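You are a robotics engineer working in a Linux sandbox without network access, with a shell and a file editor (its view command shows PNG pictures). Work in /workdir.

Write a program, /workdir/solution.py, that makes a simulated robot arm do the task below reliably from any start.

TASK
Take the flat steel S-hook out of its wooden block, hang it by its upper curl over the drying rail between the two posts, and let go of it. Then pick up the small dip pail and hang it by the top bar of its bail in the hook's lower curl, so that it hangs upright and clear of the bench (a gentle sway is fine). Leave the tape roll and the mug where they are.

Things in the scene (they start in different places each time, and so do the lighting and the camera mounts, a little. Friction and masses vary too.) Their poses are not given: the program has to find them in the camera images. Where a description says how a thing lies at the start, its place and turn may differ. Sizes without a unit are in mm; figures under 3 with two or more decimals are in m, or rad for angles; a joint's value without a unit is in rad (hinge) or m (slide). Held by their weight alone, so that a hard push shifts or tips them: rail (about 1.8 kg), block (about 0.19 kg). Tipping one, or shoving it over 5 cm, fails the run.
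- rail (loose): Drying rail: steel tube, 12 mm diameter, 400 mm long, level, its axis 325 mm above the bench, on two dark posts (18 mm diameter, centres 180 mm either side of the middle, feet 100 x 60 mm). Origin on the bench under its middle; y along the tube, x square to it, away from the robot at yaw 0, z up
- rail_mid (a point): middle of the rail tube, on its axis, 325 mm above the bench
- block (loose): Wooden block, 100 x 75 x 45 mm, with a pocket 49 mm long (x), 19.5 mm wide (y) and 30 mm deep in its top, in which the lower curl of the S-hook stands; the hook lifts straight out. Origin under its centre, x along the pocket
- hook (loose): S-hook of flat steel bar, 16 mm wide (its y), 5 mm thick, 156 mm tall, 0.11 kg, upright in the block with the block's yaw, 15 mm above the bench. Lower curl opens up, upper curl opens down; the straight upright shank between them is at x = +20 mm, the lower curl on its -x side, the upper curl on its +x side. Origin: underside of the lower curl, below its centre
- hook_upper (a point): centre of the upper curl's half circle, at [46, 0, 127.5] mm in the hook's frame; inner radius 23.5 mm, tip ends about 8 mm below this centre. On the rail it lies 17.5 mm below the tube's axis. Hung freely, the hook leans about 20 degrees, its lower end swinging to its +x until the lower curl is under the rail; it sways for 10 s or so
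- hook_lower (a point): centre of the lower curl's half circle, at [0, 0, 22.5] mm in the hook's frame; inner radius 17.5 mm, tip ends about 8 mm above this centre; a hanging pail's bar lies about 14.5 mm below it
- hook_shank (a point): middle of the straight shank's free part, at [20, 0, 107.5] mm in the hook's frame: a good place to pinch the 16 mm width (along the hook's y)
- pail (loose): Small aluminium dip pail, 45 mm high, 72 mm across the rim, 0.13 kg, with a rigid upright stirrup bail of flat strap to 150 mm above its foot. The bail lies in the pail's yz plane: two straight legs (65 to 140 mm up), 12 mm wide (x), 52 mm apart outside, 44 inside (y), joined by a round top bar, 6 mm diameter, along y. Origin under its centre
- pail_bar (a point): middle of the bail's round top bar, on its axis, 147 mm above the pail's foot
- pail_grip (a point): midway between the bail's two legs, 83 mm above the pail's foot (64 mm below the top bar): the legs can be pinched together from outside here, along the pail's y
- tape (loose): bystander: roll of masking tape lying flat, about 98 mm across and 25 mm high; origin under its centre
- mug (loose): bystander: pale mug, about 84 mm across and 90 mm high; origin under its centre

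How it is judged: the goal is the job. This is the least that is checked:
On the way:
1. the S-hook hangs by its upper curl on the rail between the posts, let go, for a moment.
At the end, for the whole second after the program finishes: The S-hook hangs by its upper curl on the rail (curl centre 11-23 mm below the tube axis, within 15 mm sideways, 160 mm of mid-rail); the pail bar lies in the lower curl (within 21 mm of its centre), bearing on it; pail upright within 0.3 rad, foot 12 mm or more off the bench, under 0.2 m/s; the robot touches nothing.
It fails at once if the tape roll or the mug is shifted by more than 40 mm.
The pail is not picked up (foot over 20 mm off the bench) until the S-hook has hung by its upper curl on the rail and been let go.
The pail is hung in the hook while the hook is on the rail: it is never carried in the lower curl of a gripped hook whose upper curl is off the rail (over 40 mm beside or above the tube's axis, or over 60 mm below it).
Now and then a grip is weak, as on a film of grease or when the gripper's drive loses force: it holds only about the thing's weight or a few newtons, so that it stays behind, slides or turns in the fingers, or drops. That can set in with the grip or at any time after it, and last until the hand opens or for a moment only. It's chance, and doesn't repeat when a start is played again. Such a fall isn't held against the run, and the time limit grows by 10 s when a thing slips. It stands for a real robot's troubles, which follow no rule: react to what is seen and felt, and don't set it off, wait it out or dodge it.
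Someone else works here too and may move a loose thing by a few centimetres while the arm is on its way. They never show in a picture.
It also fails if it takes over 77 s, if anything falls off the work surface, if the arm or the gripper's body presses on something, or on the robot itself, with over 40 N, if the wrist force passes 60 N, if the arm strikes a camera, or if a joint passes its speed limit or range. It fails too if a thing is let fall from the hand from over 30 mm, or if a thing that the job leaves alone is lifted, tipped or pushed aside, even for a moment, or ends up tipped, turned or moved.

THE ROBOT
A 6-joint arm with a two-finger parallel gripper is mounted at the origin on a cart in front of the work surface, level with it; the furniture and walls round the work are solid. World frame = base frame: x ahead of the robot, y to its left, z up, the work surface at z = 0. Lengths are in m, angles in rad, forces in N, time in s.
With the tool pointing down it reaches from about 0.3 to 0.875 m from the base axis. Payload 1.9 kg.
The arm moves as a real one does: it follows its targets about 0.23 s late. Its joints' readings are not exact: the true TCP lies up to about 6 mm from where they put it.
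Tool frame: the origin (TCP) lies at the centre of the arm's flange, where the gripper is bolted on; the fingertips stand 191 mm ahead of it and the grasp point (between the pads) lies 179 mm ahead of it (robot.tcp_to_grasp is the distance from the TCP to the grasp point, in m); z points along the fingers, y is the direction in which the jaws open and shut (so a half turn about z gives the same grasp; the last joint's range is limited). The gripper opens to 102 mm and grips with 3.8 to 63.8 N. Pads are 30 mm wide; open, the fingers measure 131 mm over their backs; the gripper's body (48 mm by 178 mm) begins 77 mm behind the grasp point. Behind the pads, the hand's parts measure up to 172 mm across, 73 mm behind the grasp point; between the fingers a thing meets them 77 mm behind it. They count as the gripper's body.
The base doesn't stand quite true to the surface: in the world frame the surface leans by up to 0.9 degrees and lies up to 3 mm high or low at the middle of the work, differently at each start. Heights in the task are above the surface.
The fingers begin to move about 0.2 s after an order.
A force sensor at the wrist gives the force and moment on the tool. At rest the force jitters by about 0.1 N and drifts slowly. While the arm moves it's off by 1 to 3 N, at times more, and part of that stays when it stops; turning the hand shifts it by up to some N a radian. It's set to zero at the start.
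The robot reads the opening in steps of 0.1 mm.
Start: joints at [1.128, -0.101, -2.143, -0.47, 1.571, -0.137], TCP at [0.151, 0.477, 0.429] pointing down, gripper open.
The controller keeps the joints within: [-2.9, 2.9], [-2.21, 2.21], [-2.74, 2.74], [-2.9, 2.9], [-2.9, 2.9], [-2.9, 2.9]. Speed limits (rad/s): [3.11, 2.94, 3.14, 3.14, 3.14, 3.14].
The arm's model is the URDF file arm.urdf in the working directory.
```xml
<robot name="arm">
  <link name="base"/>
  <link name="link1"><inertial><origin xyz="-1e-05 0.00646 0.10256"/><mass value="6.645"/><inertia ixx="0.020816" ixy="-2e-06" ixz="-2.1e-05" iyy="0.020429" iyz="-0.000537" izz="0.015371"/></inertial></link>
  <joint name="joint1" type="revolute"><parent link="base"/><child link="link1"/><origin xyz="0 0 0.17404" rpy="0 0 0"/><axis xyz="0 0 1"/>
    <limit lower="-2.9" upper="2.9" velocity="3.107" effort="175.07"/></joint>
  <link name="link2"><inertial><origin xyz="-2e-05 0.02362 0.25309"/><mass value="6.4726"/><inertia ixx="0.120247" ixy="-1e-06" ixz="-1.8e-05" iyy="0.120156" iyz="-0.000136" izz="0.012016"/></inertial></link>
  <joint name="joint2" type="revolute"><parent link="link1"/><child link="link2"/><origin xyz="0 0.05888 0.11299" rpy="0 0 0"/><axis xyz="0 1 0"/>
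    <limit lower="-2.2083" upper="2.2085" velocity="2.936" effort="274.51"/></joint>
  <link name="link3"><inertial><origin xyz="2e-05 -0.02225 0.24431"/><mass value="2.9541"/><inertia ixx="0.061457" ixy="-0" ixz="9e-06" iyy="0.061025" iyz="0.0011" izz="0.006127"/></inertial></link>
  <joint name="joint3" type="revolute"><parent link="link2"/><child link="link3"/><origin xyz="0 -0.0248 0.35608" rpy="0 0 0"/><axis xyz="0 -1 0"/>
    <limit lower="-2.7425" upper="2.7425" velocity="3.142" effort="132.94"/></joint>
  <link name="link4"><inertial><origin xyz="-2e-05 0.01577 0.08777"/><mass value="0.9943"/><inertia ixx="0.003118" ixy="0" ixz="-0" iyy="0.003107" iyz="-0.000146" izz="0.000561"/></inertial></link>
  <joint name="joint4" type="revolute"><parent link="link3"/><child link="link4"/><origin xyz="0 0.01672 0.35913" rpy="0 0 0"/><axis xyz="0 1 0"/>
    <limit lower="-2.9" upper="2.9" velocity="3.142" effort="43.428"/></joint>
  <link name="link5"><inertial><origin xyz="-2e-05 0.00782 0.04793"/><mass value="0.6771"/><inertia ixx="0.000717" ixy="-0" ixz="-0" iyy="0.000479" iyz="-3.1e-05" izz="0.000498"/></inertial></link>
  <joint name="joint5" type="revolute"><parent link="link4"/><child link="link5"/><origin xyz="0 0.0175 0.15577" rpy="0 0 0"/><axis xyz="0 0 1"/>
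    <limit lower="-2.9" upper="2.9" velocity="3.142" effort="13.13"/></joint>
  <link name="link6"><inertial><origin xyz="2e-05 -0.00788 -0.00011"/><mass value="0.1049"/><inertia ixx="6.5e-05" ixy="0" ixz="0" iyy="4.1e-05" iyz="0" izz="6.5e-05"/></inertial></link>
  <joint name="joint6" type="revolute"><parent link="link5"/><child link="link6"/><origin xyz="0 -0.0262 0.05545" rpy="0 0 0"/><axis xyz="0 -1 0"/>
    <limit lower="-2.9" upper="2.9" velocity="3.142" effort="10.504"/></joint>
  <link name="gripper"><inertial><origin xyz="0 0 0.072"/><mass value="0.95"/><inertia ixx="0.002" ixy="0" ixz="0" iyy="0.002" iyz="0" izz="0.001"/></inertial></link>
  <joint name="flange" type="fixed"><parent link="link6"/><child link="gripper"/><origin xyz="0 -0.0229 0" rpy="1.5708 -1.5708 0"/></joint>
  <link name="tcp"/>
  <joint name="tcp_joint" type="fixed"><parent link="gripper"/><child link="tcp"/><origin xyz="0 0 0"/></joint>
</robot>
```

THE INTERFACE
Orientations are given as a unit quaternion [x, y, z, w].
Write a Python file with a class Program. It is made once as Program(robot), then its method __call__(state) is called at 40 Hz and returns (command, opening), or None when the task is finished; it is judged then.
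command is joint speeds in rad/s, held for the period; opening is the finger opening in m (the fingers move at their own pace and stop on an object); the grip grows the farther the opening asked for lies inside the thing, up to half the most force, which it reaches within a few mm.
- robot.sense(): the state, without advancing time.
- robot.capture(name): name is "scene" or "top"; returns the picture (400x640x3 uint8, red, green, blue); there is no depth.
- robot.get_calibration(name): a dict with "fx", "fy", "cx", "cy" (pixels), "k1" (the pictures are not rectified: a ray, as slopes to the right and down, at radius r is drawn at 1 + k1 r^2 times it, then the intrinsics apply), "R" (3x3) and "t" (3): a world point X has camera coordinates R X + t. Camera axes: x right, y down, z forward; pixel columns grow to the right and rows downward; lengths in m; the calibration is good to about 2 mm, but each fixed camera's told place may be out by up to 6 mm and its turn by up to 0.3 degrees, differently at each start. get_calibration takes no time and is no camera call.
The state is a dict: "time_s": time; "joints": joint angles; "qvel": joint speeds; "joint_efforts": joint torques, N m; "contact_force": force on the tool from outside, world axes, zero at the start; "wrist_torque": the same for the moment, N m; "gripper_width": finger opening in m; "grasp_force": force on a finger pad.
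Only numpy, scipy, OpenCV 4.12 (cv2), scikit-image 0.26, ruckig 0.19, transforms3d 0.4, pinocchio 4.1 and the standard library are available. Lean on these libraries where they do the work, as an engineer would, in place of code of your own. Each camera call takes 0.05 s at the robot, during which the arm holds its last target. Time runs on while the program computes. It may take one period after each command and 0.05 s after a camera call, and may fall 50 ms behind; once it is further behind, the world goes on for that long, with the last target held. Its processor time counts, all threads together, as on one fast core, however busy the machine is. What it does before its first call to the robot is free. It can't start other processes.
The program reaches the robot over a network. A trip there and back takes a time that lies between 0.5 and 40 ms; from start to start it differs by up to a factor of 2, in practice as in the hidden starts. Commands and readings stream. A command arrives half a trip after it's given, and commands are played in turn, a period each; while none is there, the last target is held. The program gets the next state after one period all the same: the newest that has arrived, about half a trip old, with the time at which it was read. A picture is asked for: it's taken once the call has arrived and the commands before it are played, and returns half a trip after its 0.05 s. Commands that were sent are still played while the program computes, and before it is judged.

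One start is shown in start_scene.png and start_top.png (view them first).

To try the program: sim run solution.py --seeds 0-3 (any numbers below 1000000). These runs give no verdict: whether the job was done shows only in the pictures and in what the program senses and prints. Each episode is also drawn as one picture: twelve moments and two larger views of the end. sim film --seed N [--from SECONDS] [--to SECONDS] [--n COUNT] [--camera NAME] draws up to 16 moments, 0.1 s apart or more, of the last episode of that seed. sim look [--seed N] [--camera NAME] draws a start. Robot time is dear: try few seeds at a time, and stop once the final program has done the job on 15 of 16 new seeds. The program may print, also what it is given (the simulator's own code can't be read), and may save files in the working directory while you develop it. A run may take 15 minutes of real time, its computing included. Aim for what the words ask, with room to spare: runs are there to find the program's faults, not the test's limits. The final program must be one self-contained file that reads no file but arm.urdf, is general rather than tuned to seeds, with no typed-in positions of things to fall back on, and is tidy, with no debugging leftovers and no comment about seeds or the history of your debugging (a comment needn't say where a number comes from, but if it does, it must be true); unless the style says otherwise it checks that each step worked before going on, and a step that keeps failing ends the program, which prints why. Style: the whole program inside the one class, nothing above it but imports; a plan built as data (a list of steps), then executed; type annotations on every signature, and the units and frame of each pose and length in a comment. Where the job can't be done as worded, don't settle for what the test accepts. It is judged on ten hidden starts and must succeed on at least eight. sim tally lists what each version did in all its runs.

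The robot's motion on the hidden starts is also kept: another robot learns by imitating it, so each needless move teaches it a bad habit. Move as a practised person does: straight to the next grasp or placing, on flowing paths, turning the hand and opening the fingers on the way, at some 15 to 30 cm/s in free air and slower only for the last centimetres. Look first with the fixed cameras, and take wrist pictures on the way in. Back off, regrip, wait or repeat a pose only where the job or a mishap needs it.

```bash
cd /workdir; ls -la; sim --help; cat arm.urdf | head -5; nproc; python -V
```

View /workdir/start_scene.png

View /workdir/start_top.png

```text
total 820
drwxr-xr-x  3 agent agent   4096 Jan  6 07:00 .
drwxr-xr-x 23 root  root    4096 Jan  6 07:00 ..
-rw-r--r--  1 agent agent   3049 Jan  1  1970 arm.urdf
drwxr-xr-x  2 agent agent   4096 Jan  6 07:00 pics
-rw-r--r--  1 agent agent 397468 Jan  1  1970 start_scene.png
-rw-r--r--  1 agent agent 419438 Jan  1  1970 start_top.png
usage: sim [-h] {run,look,film,tally} ...

positional arguments:
  {run,look,film,tally}

options:
  -h, --help            show this help message and exit
<robot name="arm">
  <link name="base"/>
  <link name="link1"><inertial><origin xyz="-1e-05 0.00646 0.10256"/><mass value="6.645"/><inertia ixx="0.020816" ixy="-2e-06" ixz="-2.1e-05" iyy="0.020429" iyz="-0.000537" izz="0.015371"/></inertial></link>
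  <joint name="joint1" type="revolute"><parent link="base"/><child link="link1"/><origin xyz="0 0 0.17404" rpy="0 0 0"/><axis xyz="0 0 1"/>
    <limit lower="-2.9" upper="2.9" velocity="3.107" effort="175.07"/></joint>
4
Python 3.13.15
```

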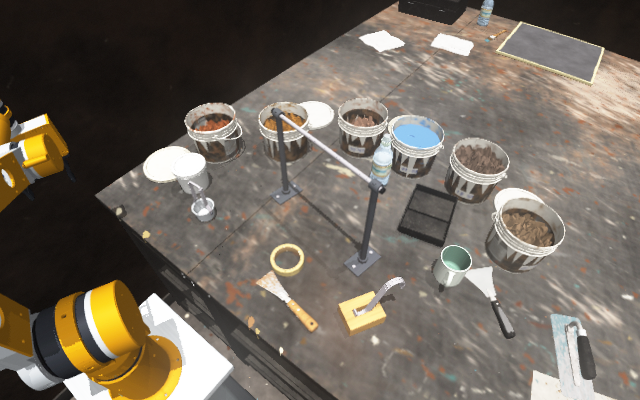

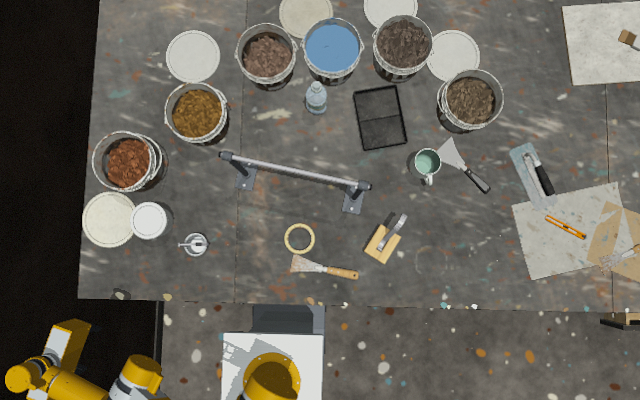

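```bash
cd /workdir; for c in run look film tally; do sim $c --help; done; ls pics; for s in 0 1 2 3; do sim look --seed $s; done; ls pics; pip list 2>/dev/null
```

```text
usage: sim run [-h] [--seeds SEEDS] [--film] program

positional arguments:
  program

options:
  -h, --help     show this help message and exit
  --seeds SEEDS
  --film
usage: sim look [-h] [--seed SEED] [--camera CAMERA]

options:
  -h, --help       show this help message and exit
  --seed SEED
  --camera CAMERA
usage: sim film [-h] [--seed SEED] [--from START] [--to STOP] [--n N]
                [--camera CAMERA]

options:
  -h, --help       show this help message and exit
  --seed SEED
  --from START
  --to STOP
  --n N
  --camera CAMERA
usage: sim tally [-h] [program]

positional arguments:
  program

options:
  -h, --help  show this help message and exit
picture: /workdir/pics/look_1.png
picture: /workdir/pics/look_2.png
picture: /workdir/pics/look_3.png
picture: /workdir/pics/look_4.png
look_1.png
look_2.png
look_3.png
look_4.png
```

View /workdir/pics/look_1.png

View /workdir/pics/look_2.png

View /workdir/pics/look_3.png

View /workdir/pics/look_4.png

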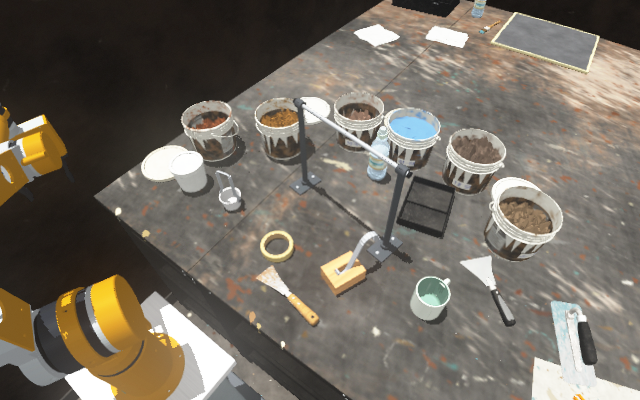

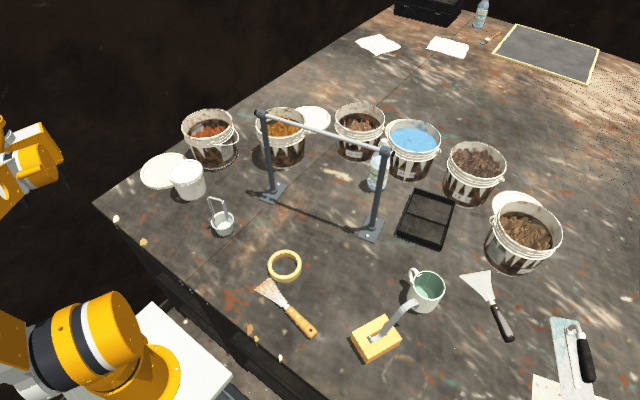

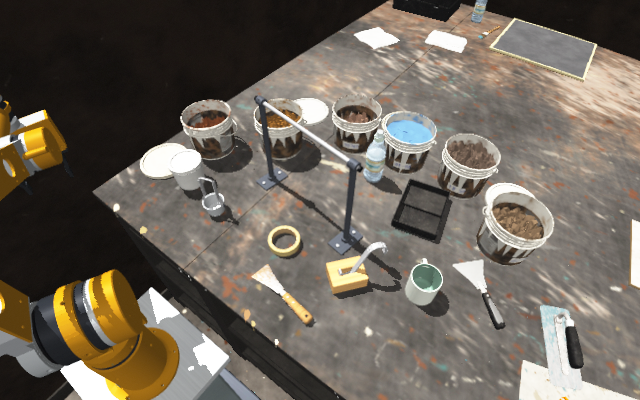

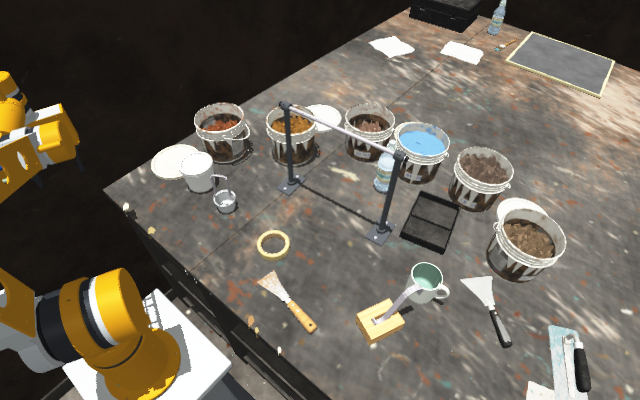

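```bash
cd /workdir; mkdir -p data dev; cat > dev/cap.py <<'E'
import numpy as np, pickle, os, glob, time
class Program:
    def __init__(s, robot):
        s.r=robot
        d={}
        print([a for a in dir(robot) if not a.startswith('_')], robot.tcp_to_grasp)
        for n in ('scene','top'):
            d[n]=robot.capture(n); d[n+'_cal']=robot.get_calibration(n)
            d[n+'2']=robot.capture(n)
        d['state']=robot.sense()
        k=len(glob.glob('data/cap_*.pkl'))
        pickle.dump(d,open('data/cap_%d_%d.pkl'%(time.time()*1000,os.getpid()),'wb'))
        print(d['scene_cal'],d['top_cal'],d['state'])
    def __call__(s,state):
        return None
E
time sim run dev/cap.py --seeds 0-1; ls data pics
```

```text
seed 0: ran (1.52 s)
  peaks (forces smoothed over 0.04 s; joint_speed as a share of its limit): {'wrist_N': 0.04, 'joint_speed': 0.0}
  printed:
    ['MotionError', 'capture', 'get_calibration', 'sense', 'tcp_to_grasp'] 0.1794
    {'fx': 356.8195765430247, 'fy': 356.8195765430247, 'cx': 318.9173473832803, 'cy': 206.00710713442646, 'k1': -0.07276410389632842, 'R': array([[ 0.58538012, -0.81021476, -0.02970122],
           [-0.63664911, -0.43667877, -0.63560174],
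           [ 0.50200402,  0.39097787, -0.77144557]]), 't': array([-0.42181696,  0.40819461,  0.86154647])} {'fx': 465.20235077674886, 'fy': 465.20235077674886, 'cx': 316.84083089122066, 'cy': 200.86920298941106, 'k1': -0.019363188457710998, 'R': array([[ 0.00267112, -0.99997466, -0.00659864],
           [-0.99595394, -0.00206754, -0.08984143],
           [ 0.08982551,  0.00681192, -0.99593422]]), 't': array([-0.10927864,  0.58115989,  1.46572631])} {'time_s': 0.225, 'joints': array([ 1.1279945 , -0.10129183, -2.14341447, -0.46979485,  1.57080296,
           -0.13698705]), 'qvel': array([ 2.50953132e-04, -1.80145017e-04,  4.45881405e-04,  3.78457863e-04,
            2.20477957e-04,  5.22269061e-05]), 'joint_efforts': array([-8.56434179e-03, -1.87941581e+01,  1.92220089e+01, -4.48702459e+00,
           -5.30158105e-03, -1.95595656e-03]), 'contact_force': array([ 0.06920037, -0.00445628, -0.04092419]), 'wrist_torque': array([-0.01146892, -0.00833947, -0.00147441]), 'grasp_force': 0.0, 'gripper_width': 0.102009}
seed 1: ran (1.52 s)
  peaks (forces smoothed over 0.04 s; joint_speed as a share of its limit): {'wrist_N': 0.02, 'joint_speed': 0.0}
  printed:
    ['MotionError', 'capture', 'get_calibration', 'sense', 'tcp_to_grasp'] 0.1794
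    {'fx': 356.8195765430247, 'fy': 356.8195765430247, 'cx': 318.9173473832803, 'cy': 206.00710713442646, 'k1': -0.07276410389632842, 'R': array([[ 0.59531807, -0.80342537, -0.01020133],
           [-0.62406857, -0.45434759, -0.63569386],
           [ 0.50609762,  0.38480637, -0.77187386]]), 't': array([-0.43161306,  0.43333662,  0.84123683])} {'fx': 465.20235077674886, 'fy': 465.20235077674886, 'cx': 316.84083089122066, 'cy': 200.86920298941106, 'k1': -0.019363188457710998, 'R': array([[-0.01920594, -0.99979504,  0.00640362],
           [-0.99840247,  0.018838  , -0.05326942],
           [ 0.05313787, -0.00741648, -0.99855964]]), 't': array([-0.11557011,  0.54710585,  1.47730825])} {'time_s': 0.2167, 'joints': array([ 1.12800461, -0.10129128, -2.14260878, -0.46979156,  1.57080692,
           -0.13700282]), 'qvel': array([ 3.66136805e-04,  2.37018426e-05,  2.14386820e-04, -3.15176798e-04,
           -8.70634434e-04, -7.20842310e-04]), 'joint_efforts': array([-2.22036392e-01, -1.84315431e+01,  2.11738319e+01, -4.49929674e+00,
           -1.31875158e-02, -1.63851083e-03]), 'contact_force': array([0.01891834, 0.03029666, 0.04943586]), 'wrist_torque': array([ 0.00490294, -0.005456  , -0.00622074]), 'grasp_force': 0.0, 'gripper_width': 0.102009}
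2 run
data:
cap_1799218886581_1003.pkl
cap_1799218886627_1002.pkl

pics:
look_1.png
look_2.png
look_3.png
look_4.png

real	0m2.750s
user	0m0.030s
sys	0m0.000s
```

```bash
cd /workdir; rm data/*; sed -i '/print/d' dev/cap.py; for s in $(seq 0 23); do sim run dev/cap.py --seeds $s >/dev/null; mv data/cap_*.pkl data/s$s.pkl; done; ls data
cat > dev/view.py <<'E'
import pickle,cv2,numpy as np
ims=[pickle.load(open(f'data/s{i}.pkl','rb')) for i in range(24)]
for k in range(2):
    t=[cv2.resize(d['top'][100:320,130:490],None,fx=1.4,fy=1.4,interpolation=cv2.INTER_CUBIC) for d in ims[12*k:12*k+12]]
    cv2.imwrite(f'pics/tops{k}.png',np.vstack([np.hstack(t[i*3:i*3+3]) for i in range(4)])[...,::-1])
d=ims[0]
cv2.imwrite('pics/z.png',np.vstack([cv2.resize(d['top'][120:300,150:450],None,fx=5,fy=5,interpolation=cv2.INTER_CUBIC),cv2.resize(d['scene'][90:320,160:460],None,fx=5,fy=5,interpolation=cv2.INTER_CUBIC)])[...,::-1])
for d in ims[:4]:
  for n in('scene','top'):
    c=d[n+'_cal'];print(n,-c['R'].T@c['t'], (d[n].astype(float)-d[n+'2']).std())
E
python dev/view.py
```

View /workdir/pics/tops0.png

View /workdir/pics/tops1.png

View /workdir/pics/z.png

```text
s0.pkl
s1.pkl
s10.pkl
s11.pkl
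s12.pkl
s13.pkl
s14.pkl
s15.pkl
s16.pkl
s17.pkl
s18.pkl
s19.pkl
s2.pkl
s20.pkl
s21.pkl
s22.pkl
s23.pkl
s3.pkl
s4.pkl
s5.pkl
s6.pkl
s7.pkl
s8.pkl
s9.pkl
scene [ 0.0743002  -0.50035801  0.91155693] 0.9462556218820005
top [ 0.44744077 -0.11805871  1.51125813] 2.0233339110686277
scene [ 0.10163086 -0.47359673  0.92039511] 1.002634187182454
top [ 0.46551119 -0.11489638  1.50506448] 2.0602969061250076
scene [ 0.06697394 -0.50258367  0.91468284] 1.0050127695633553
top [ 0.42905148 -0.13960495  1.53183673] 2.2785346727037687
scene [ 0.06526981 -0.48532704  0.91360833] 1.0278966224558261
top [ 0.42562588 -0.13067238  1.52361999] 2.1455731249999896
```

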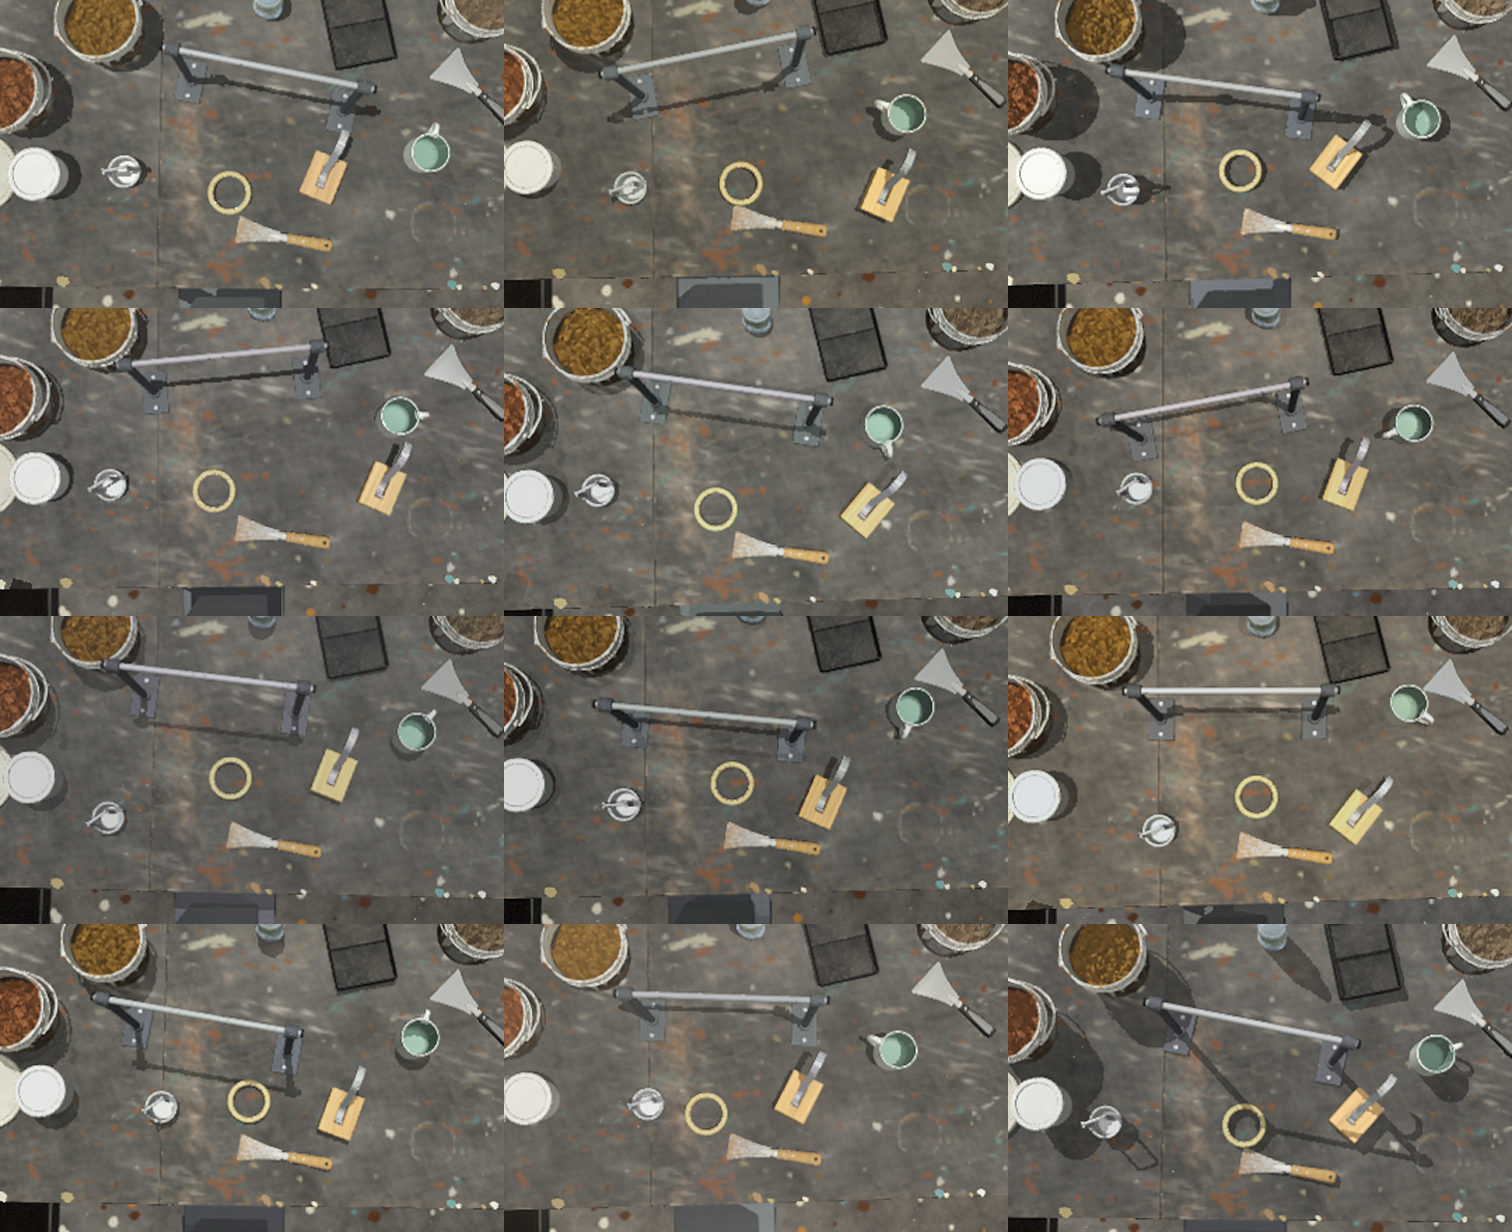

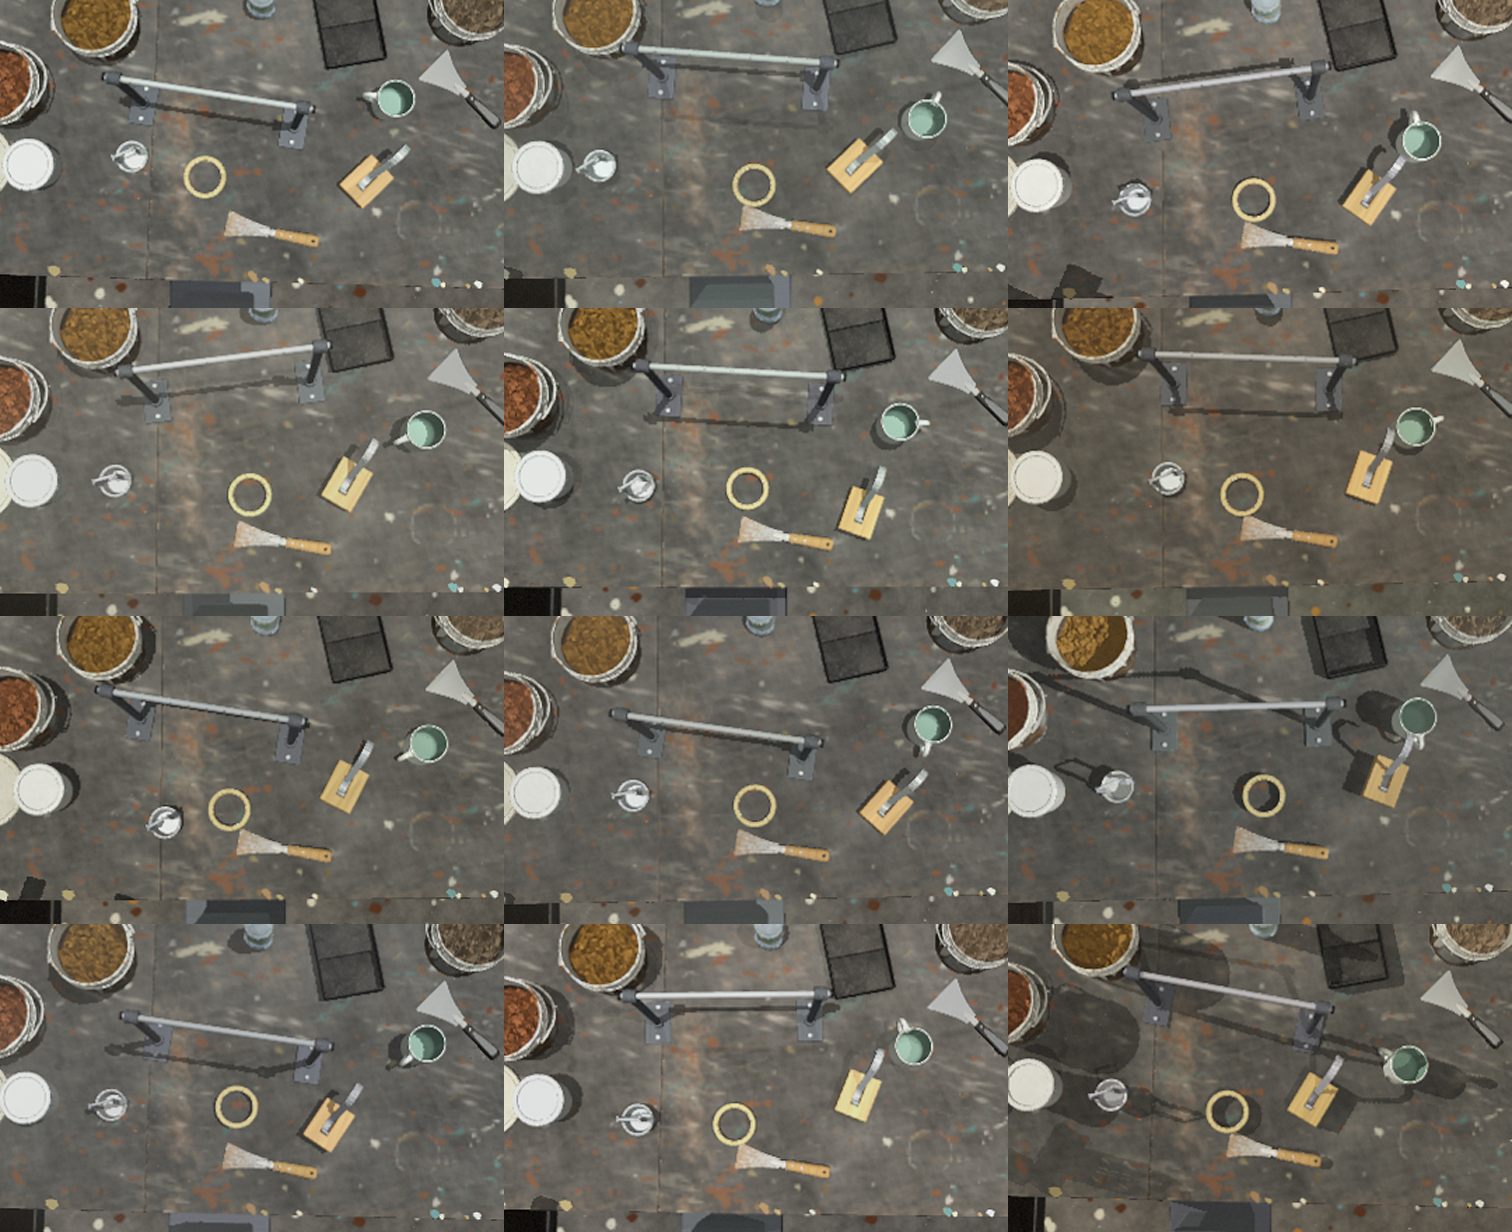

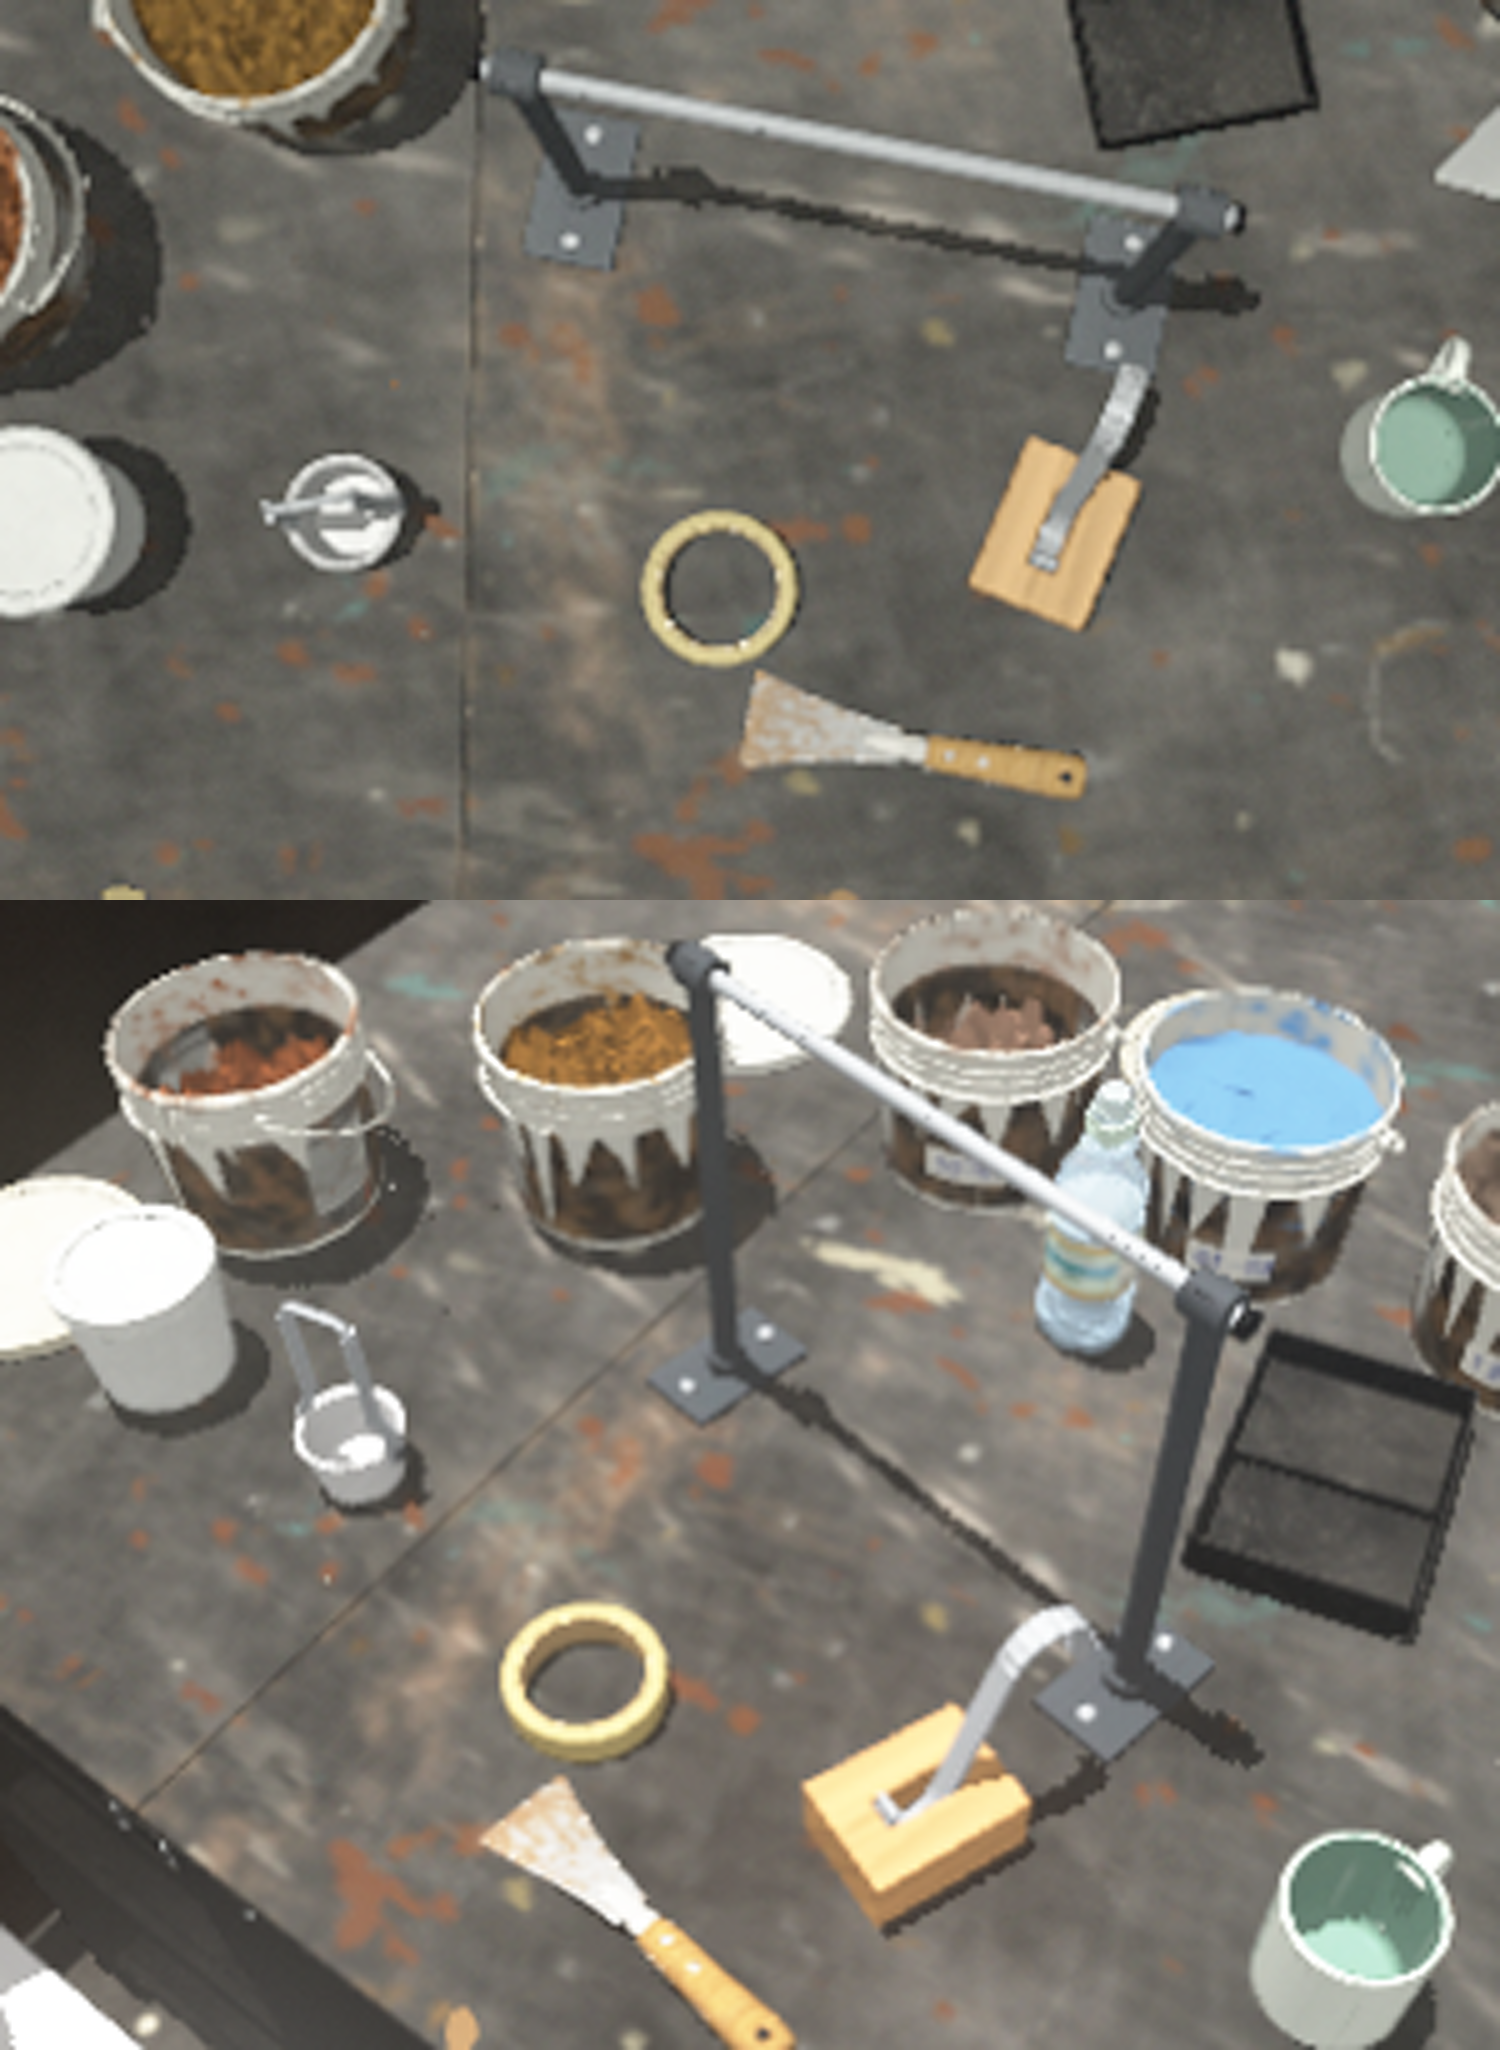

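```bash
cd /workdir; cat > dev/kin.py <<'E'
import pinocchio as pin, numpy as np
from scipy.spatial.transform import Rotation as Ro
np.set_printoptions(precision=3,suppress=True,linewidth=160)
m=pin.buildModelFromUrdf('arm.urdf');d=m.createData();f=m.getFrameId('tcp')
q0=np.array([1.128,-0.101,-2.143,-0.47,1.571,-0.137])
pin.framesForwardKinematics(m,d,q0);print(d.oMf[f]);print([d.oMi[i].translation for i in range(1,7)])
def ik(p,yaw,a,flip,q):
    R=Ro.from_euler('ZYZ',[yaw,np.pi-a,flip]).as_matrix()
    T=pin.SE3(R,np.array(p)-R[:,2]*.1794)
    for i in range(300):
        pin.framesForwardKinematics(m,d,q)
        e=pin.log6(d.oMf[f].actInv(T)).vector
        J=pin.computeFrameJacobian(m,d,q,f)
        dq=J.T@np.linalg.solve(J@J.T+1e-4*np.eye(6),e); q=q+dq*min(1,.1/abs(dq).max())
    pin.framesForwardKinematics(m,d,q)
    return q,round(np.linalg.norm(e),4),d.oMi[3].translation.copy(),d.oMi[4].translation.copy(),d.oMi[6].translation.copy()
for nm,p,yaw,a in [('hook',(.4,-.2,.11),-.4,20),('hook',(.38,-.33,.11),-.8,20),('hang',(.56,0,.29),0,42),('hang',(.68,0,.29),0.2,42)]+[('pail',p,y,a) for p in((.34,.2,.085),(.42,.33,.085)) for y in(-.4,0,.5) for a in(40,48)]+[('h2',(.5,0,.14),0,48),('h2',(.66,0,.11),0,48)]:
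    print(nm,p,yaw,a,*ik(p,yaw,np.radians(a),0,q0))
E
python dev/kin.py
cat > dev/view.py <<'E'
import pickle,cv2,numpy as np
ims=[pickle.load(open(f'data/s{i}.pkl','rb')) for i in range(24)]
t=[cv2.resize(d['scene'][155:245,180:280],None,fx=3,fy=3,interpolation=cv2.INTER_CUBIC) for d in ims]
cv2.imwrite(f'pics/z.png',np.vstack([np.hstack(t[i*6:i*6+6]) for i in range(4)])[...,::-1])
E
python dev/view.py
```

View /workdir/pics/z.png

```text
  R =
    0.301056     0.953606 -0.000703268
    0.953606    -0.301056 -0.000999214
 -0.00116458 -0.000369821    -0.999999
  p = 0.150477 0.476756 0.428911

[array([0.   , 0.   , 0.174]), array([-0.053,  0.025,  0.287]), array([-0.046, -0.018,  0.641]), array([0.076, 0.278, 0.478]), array([0.127, 0.427, 0.478]), array([0.15 , 0.477, 0.452])]
hook (0.4, -0.2, 0.11) -0.4 20 [-0.663 -5.87  -2.671  4.432  1.66  -3.39 ] 0.0 [ 0.134 -0.061  0.613] [ 0.16  -0.061  0.255] [ 0.336 -0.173  0.3  ]
hook (0.38, -0.33, 0.11) -0.8 20 [-0.861 -3.293 -3.779  0.736  1.592 -3.199] 0.0 [ 0.061 -0.019 -0.065] [ 0.183 -0.135  0.253] [ 0.332 -0.28   0.3  ]
hang (0.56, 0, 0.29) 0 42 [-0.169  0.206 -2.441 -1.802  1.683 -3.267] 0.0 [0.077 0.021 0.636] [0.248 0.009 0.32 ] [ 0.425 -0.     0.44 ]
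hang (0.68, 0, 0.29) 0.2 42 [-0.186  0.428 -2.066 -1.619  1.826 -3.435] 0.0 [0.152 0.006 0.611] [ 0.368 -0.018  0.325] [ 0.547 -0.027  0.44 ]
pail (0.34, 0.2, 0.085) -0.4 40 [ 0.689  0.903 -2.685 -2.388  0.965 -2.169] 0.0 [0.194 0.204 0.508] [0.064 0.118 0.184] [0.22  0.251 0.24 ]
pail (0.34, 0.2, 0.085) -0.4 48 [ 0.754  1.076 -2.623 -2.551  0.824 -2.155] 0.0 [0.205 0.239 0.456] [0.055 0.121 0.151] [0.202 0.259 0.22 ]
pail (0.34, 0.2, 0.085) 0 40 [ 0.555  1.229 -2.637 -2.915  1.225 -2.698] 0.0 [0.267 0.206 0.406] [0.056 0.095 0.137] [0.21 0.2  0.24]
pail (0.34, 0.2, 0.085) 0 48 [ 0.603  1.391 -2.53  -3.092  1.136 -2.71 ] 0.0 [0.269 0.227 0.351] [0.052 0.097 0.095] [0.19 0.2  0.22]
pail (0.34, 0.2, 0.085) 0.5 40 [ 0.271  1.37  -2.641 -3.125  1.717 -3.318] 0.0 [0.327 0.126 0.358] [0.058 0.069 0.126] [0.226 0.138 0.24 ]
pail (0.34, 0.2, 0.085) 0.5 48 [ 0.247  1.531 -2.529 -3.311  1.758 -3.313] 0.0 [0.337 0.12  0.301] [0.056 0.066 0.083] [0.208 0.128 0.22 ]
pail (0.42, 0.33, 0.085) -0.4 40 [ 0.794  0.72  -2.312 -1.761  0.93  -2.047] 0.0 [0.14  0.191 0.555] [0.156 0.231 0.198] [0.3   0.381 0.24 ]
pail (0.42, 0.33, 0.085) -0.4 48 [ 0.84   0.838 -2.283 -1.896  0.792 -2.045] 0.0 [0.151 0.22  0.525] [0.144 0.237 0.166] [0.282 0.389 0.22 ]
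pail (0.42, 0.33, 0.085) 0 40 [ 0.719  0.914 -2.333 -2.239  1.133 -2.551] 0.0 [0.19  0.211 0.504] [0.15  0.199 0.147] [0.29 0.33 0.24]
pail (0.42, 0.33, 0.085) 0 48 [ 0.756  1.071 -2.262 -2.442  1.036 -2.578] 0.0 [0.204 0.239 0.458] [0.143 0.205 0.105] [0.27 0.33 0.22]
pail (0.42, 0.33, 0.085) 0.5 40 [ 0.552  1.017 -2.351 -2.495  1.537 -3.102] 0.0 [0.24  0.188 0.474] [0.162 0.16  0.124] [0.306 0.268 0.24 ]
pail (0.42, 0.33, 0.085) 0.5 48 [ 0.556  1.178 -2.272 -2.717  1.53  -3.104] 0.0 [0.262 0.202 0.423] [0.16  0.159 0.081] [0.288 0.258 0.22 ]
h2 (0.5, 0, 0.14) 0 48 [-0.208 -2.769 -3.808 -0.295  1.725 -3.282] 0.0 [-0.12   0.06  -0.045] [0.187 0.012 0.137] [ 0.35  -0.     0.275]
h2 (0.66, 0, 0.11) 0 48 [-0.14   1.05  -1.995 -2.308  1.675 -3.235] 0.0 [ 0.311 -0.009  0.464] [0.347 0.002 0.107] [ 0.51  -0.     0.245]
```

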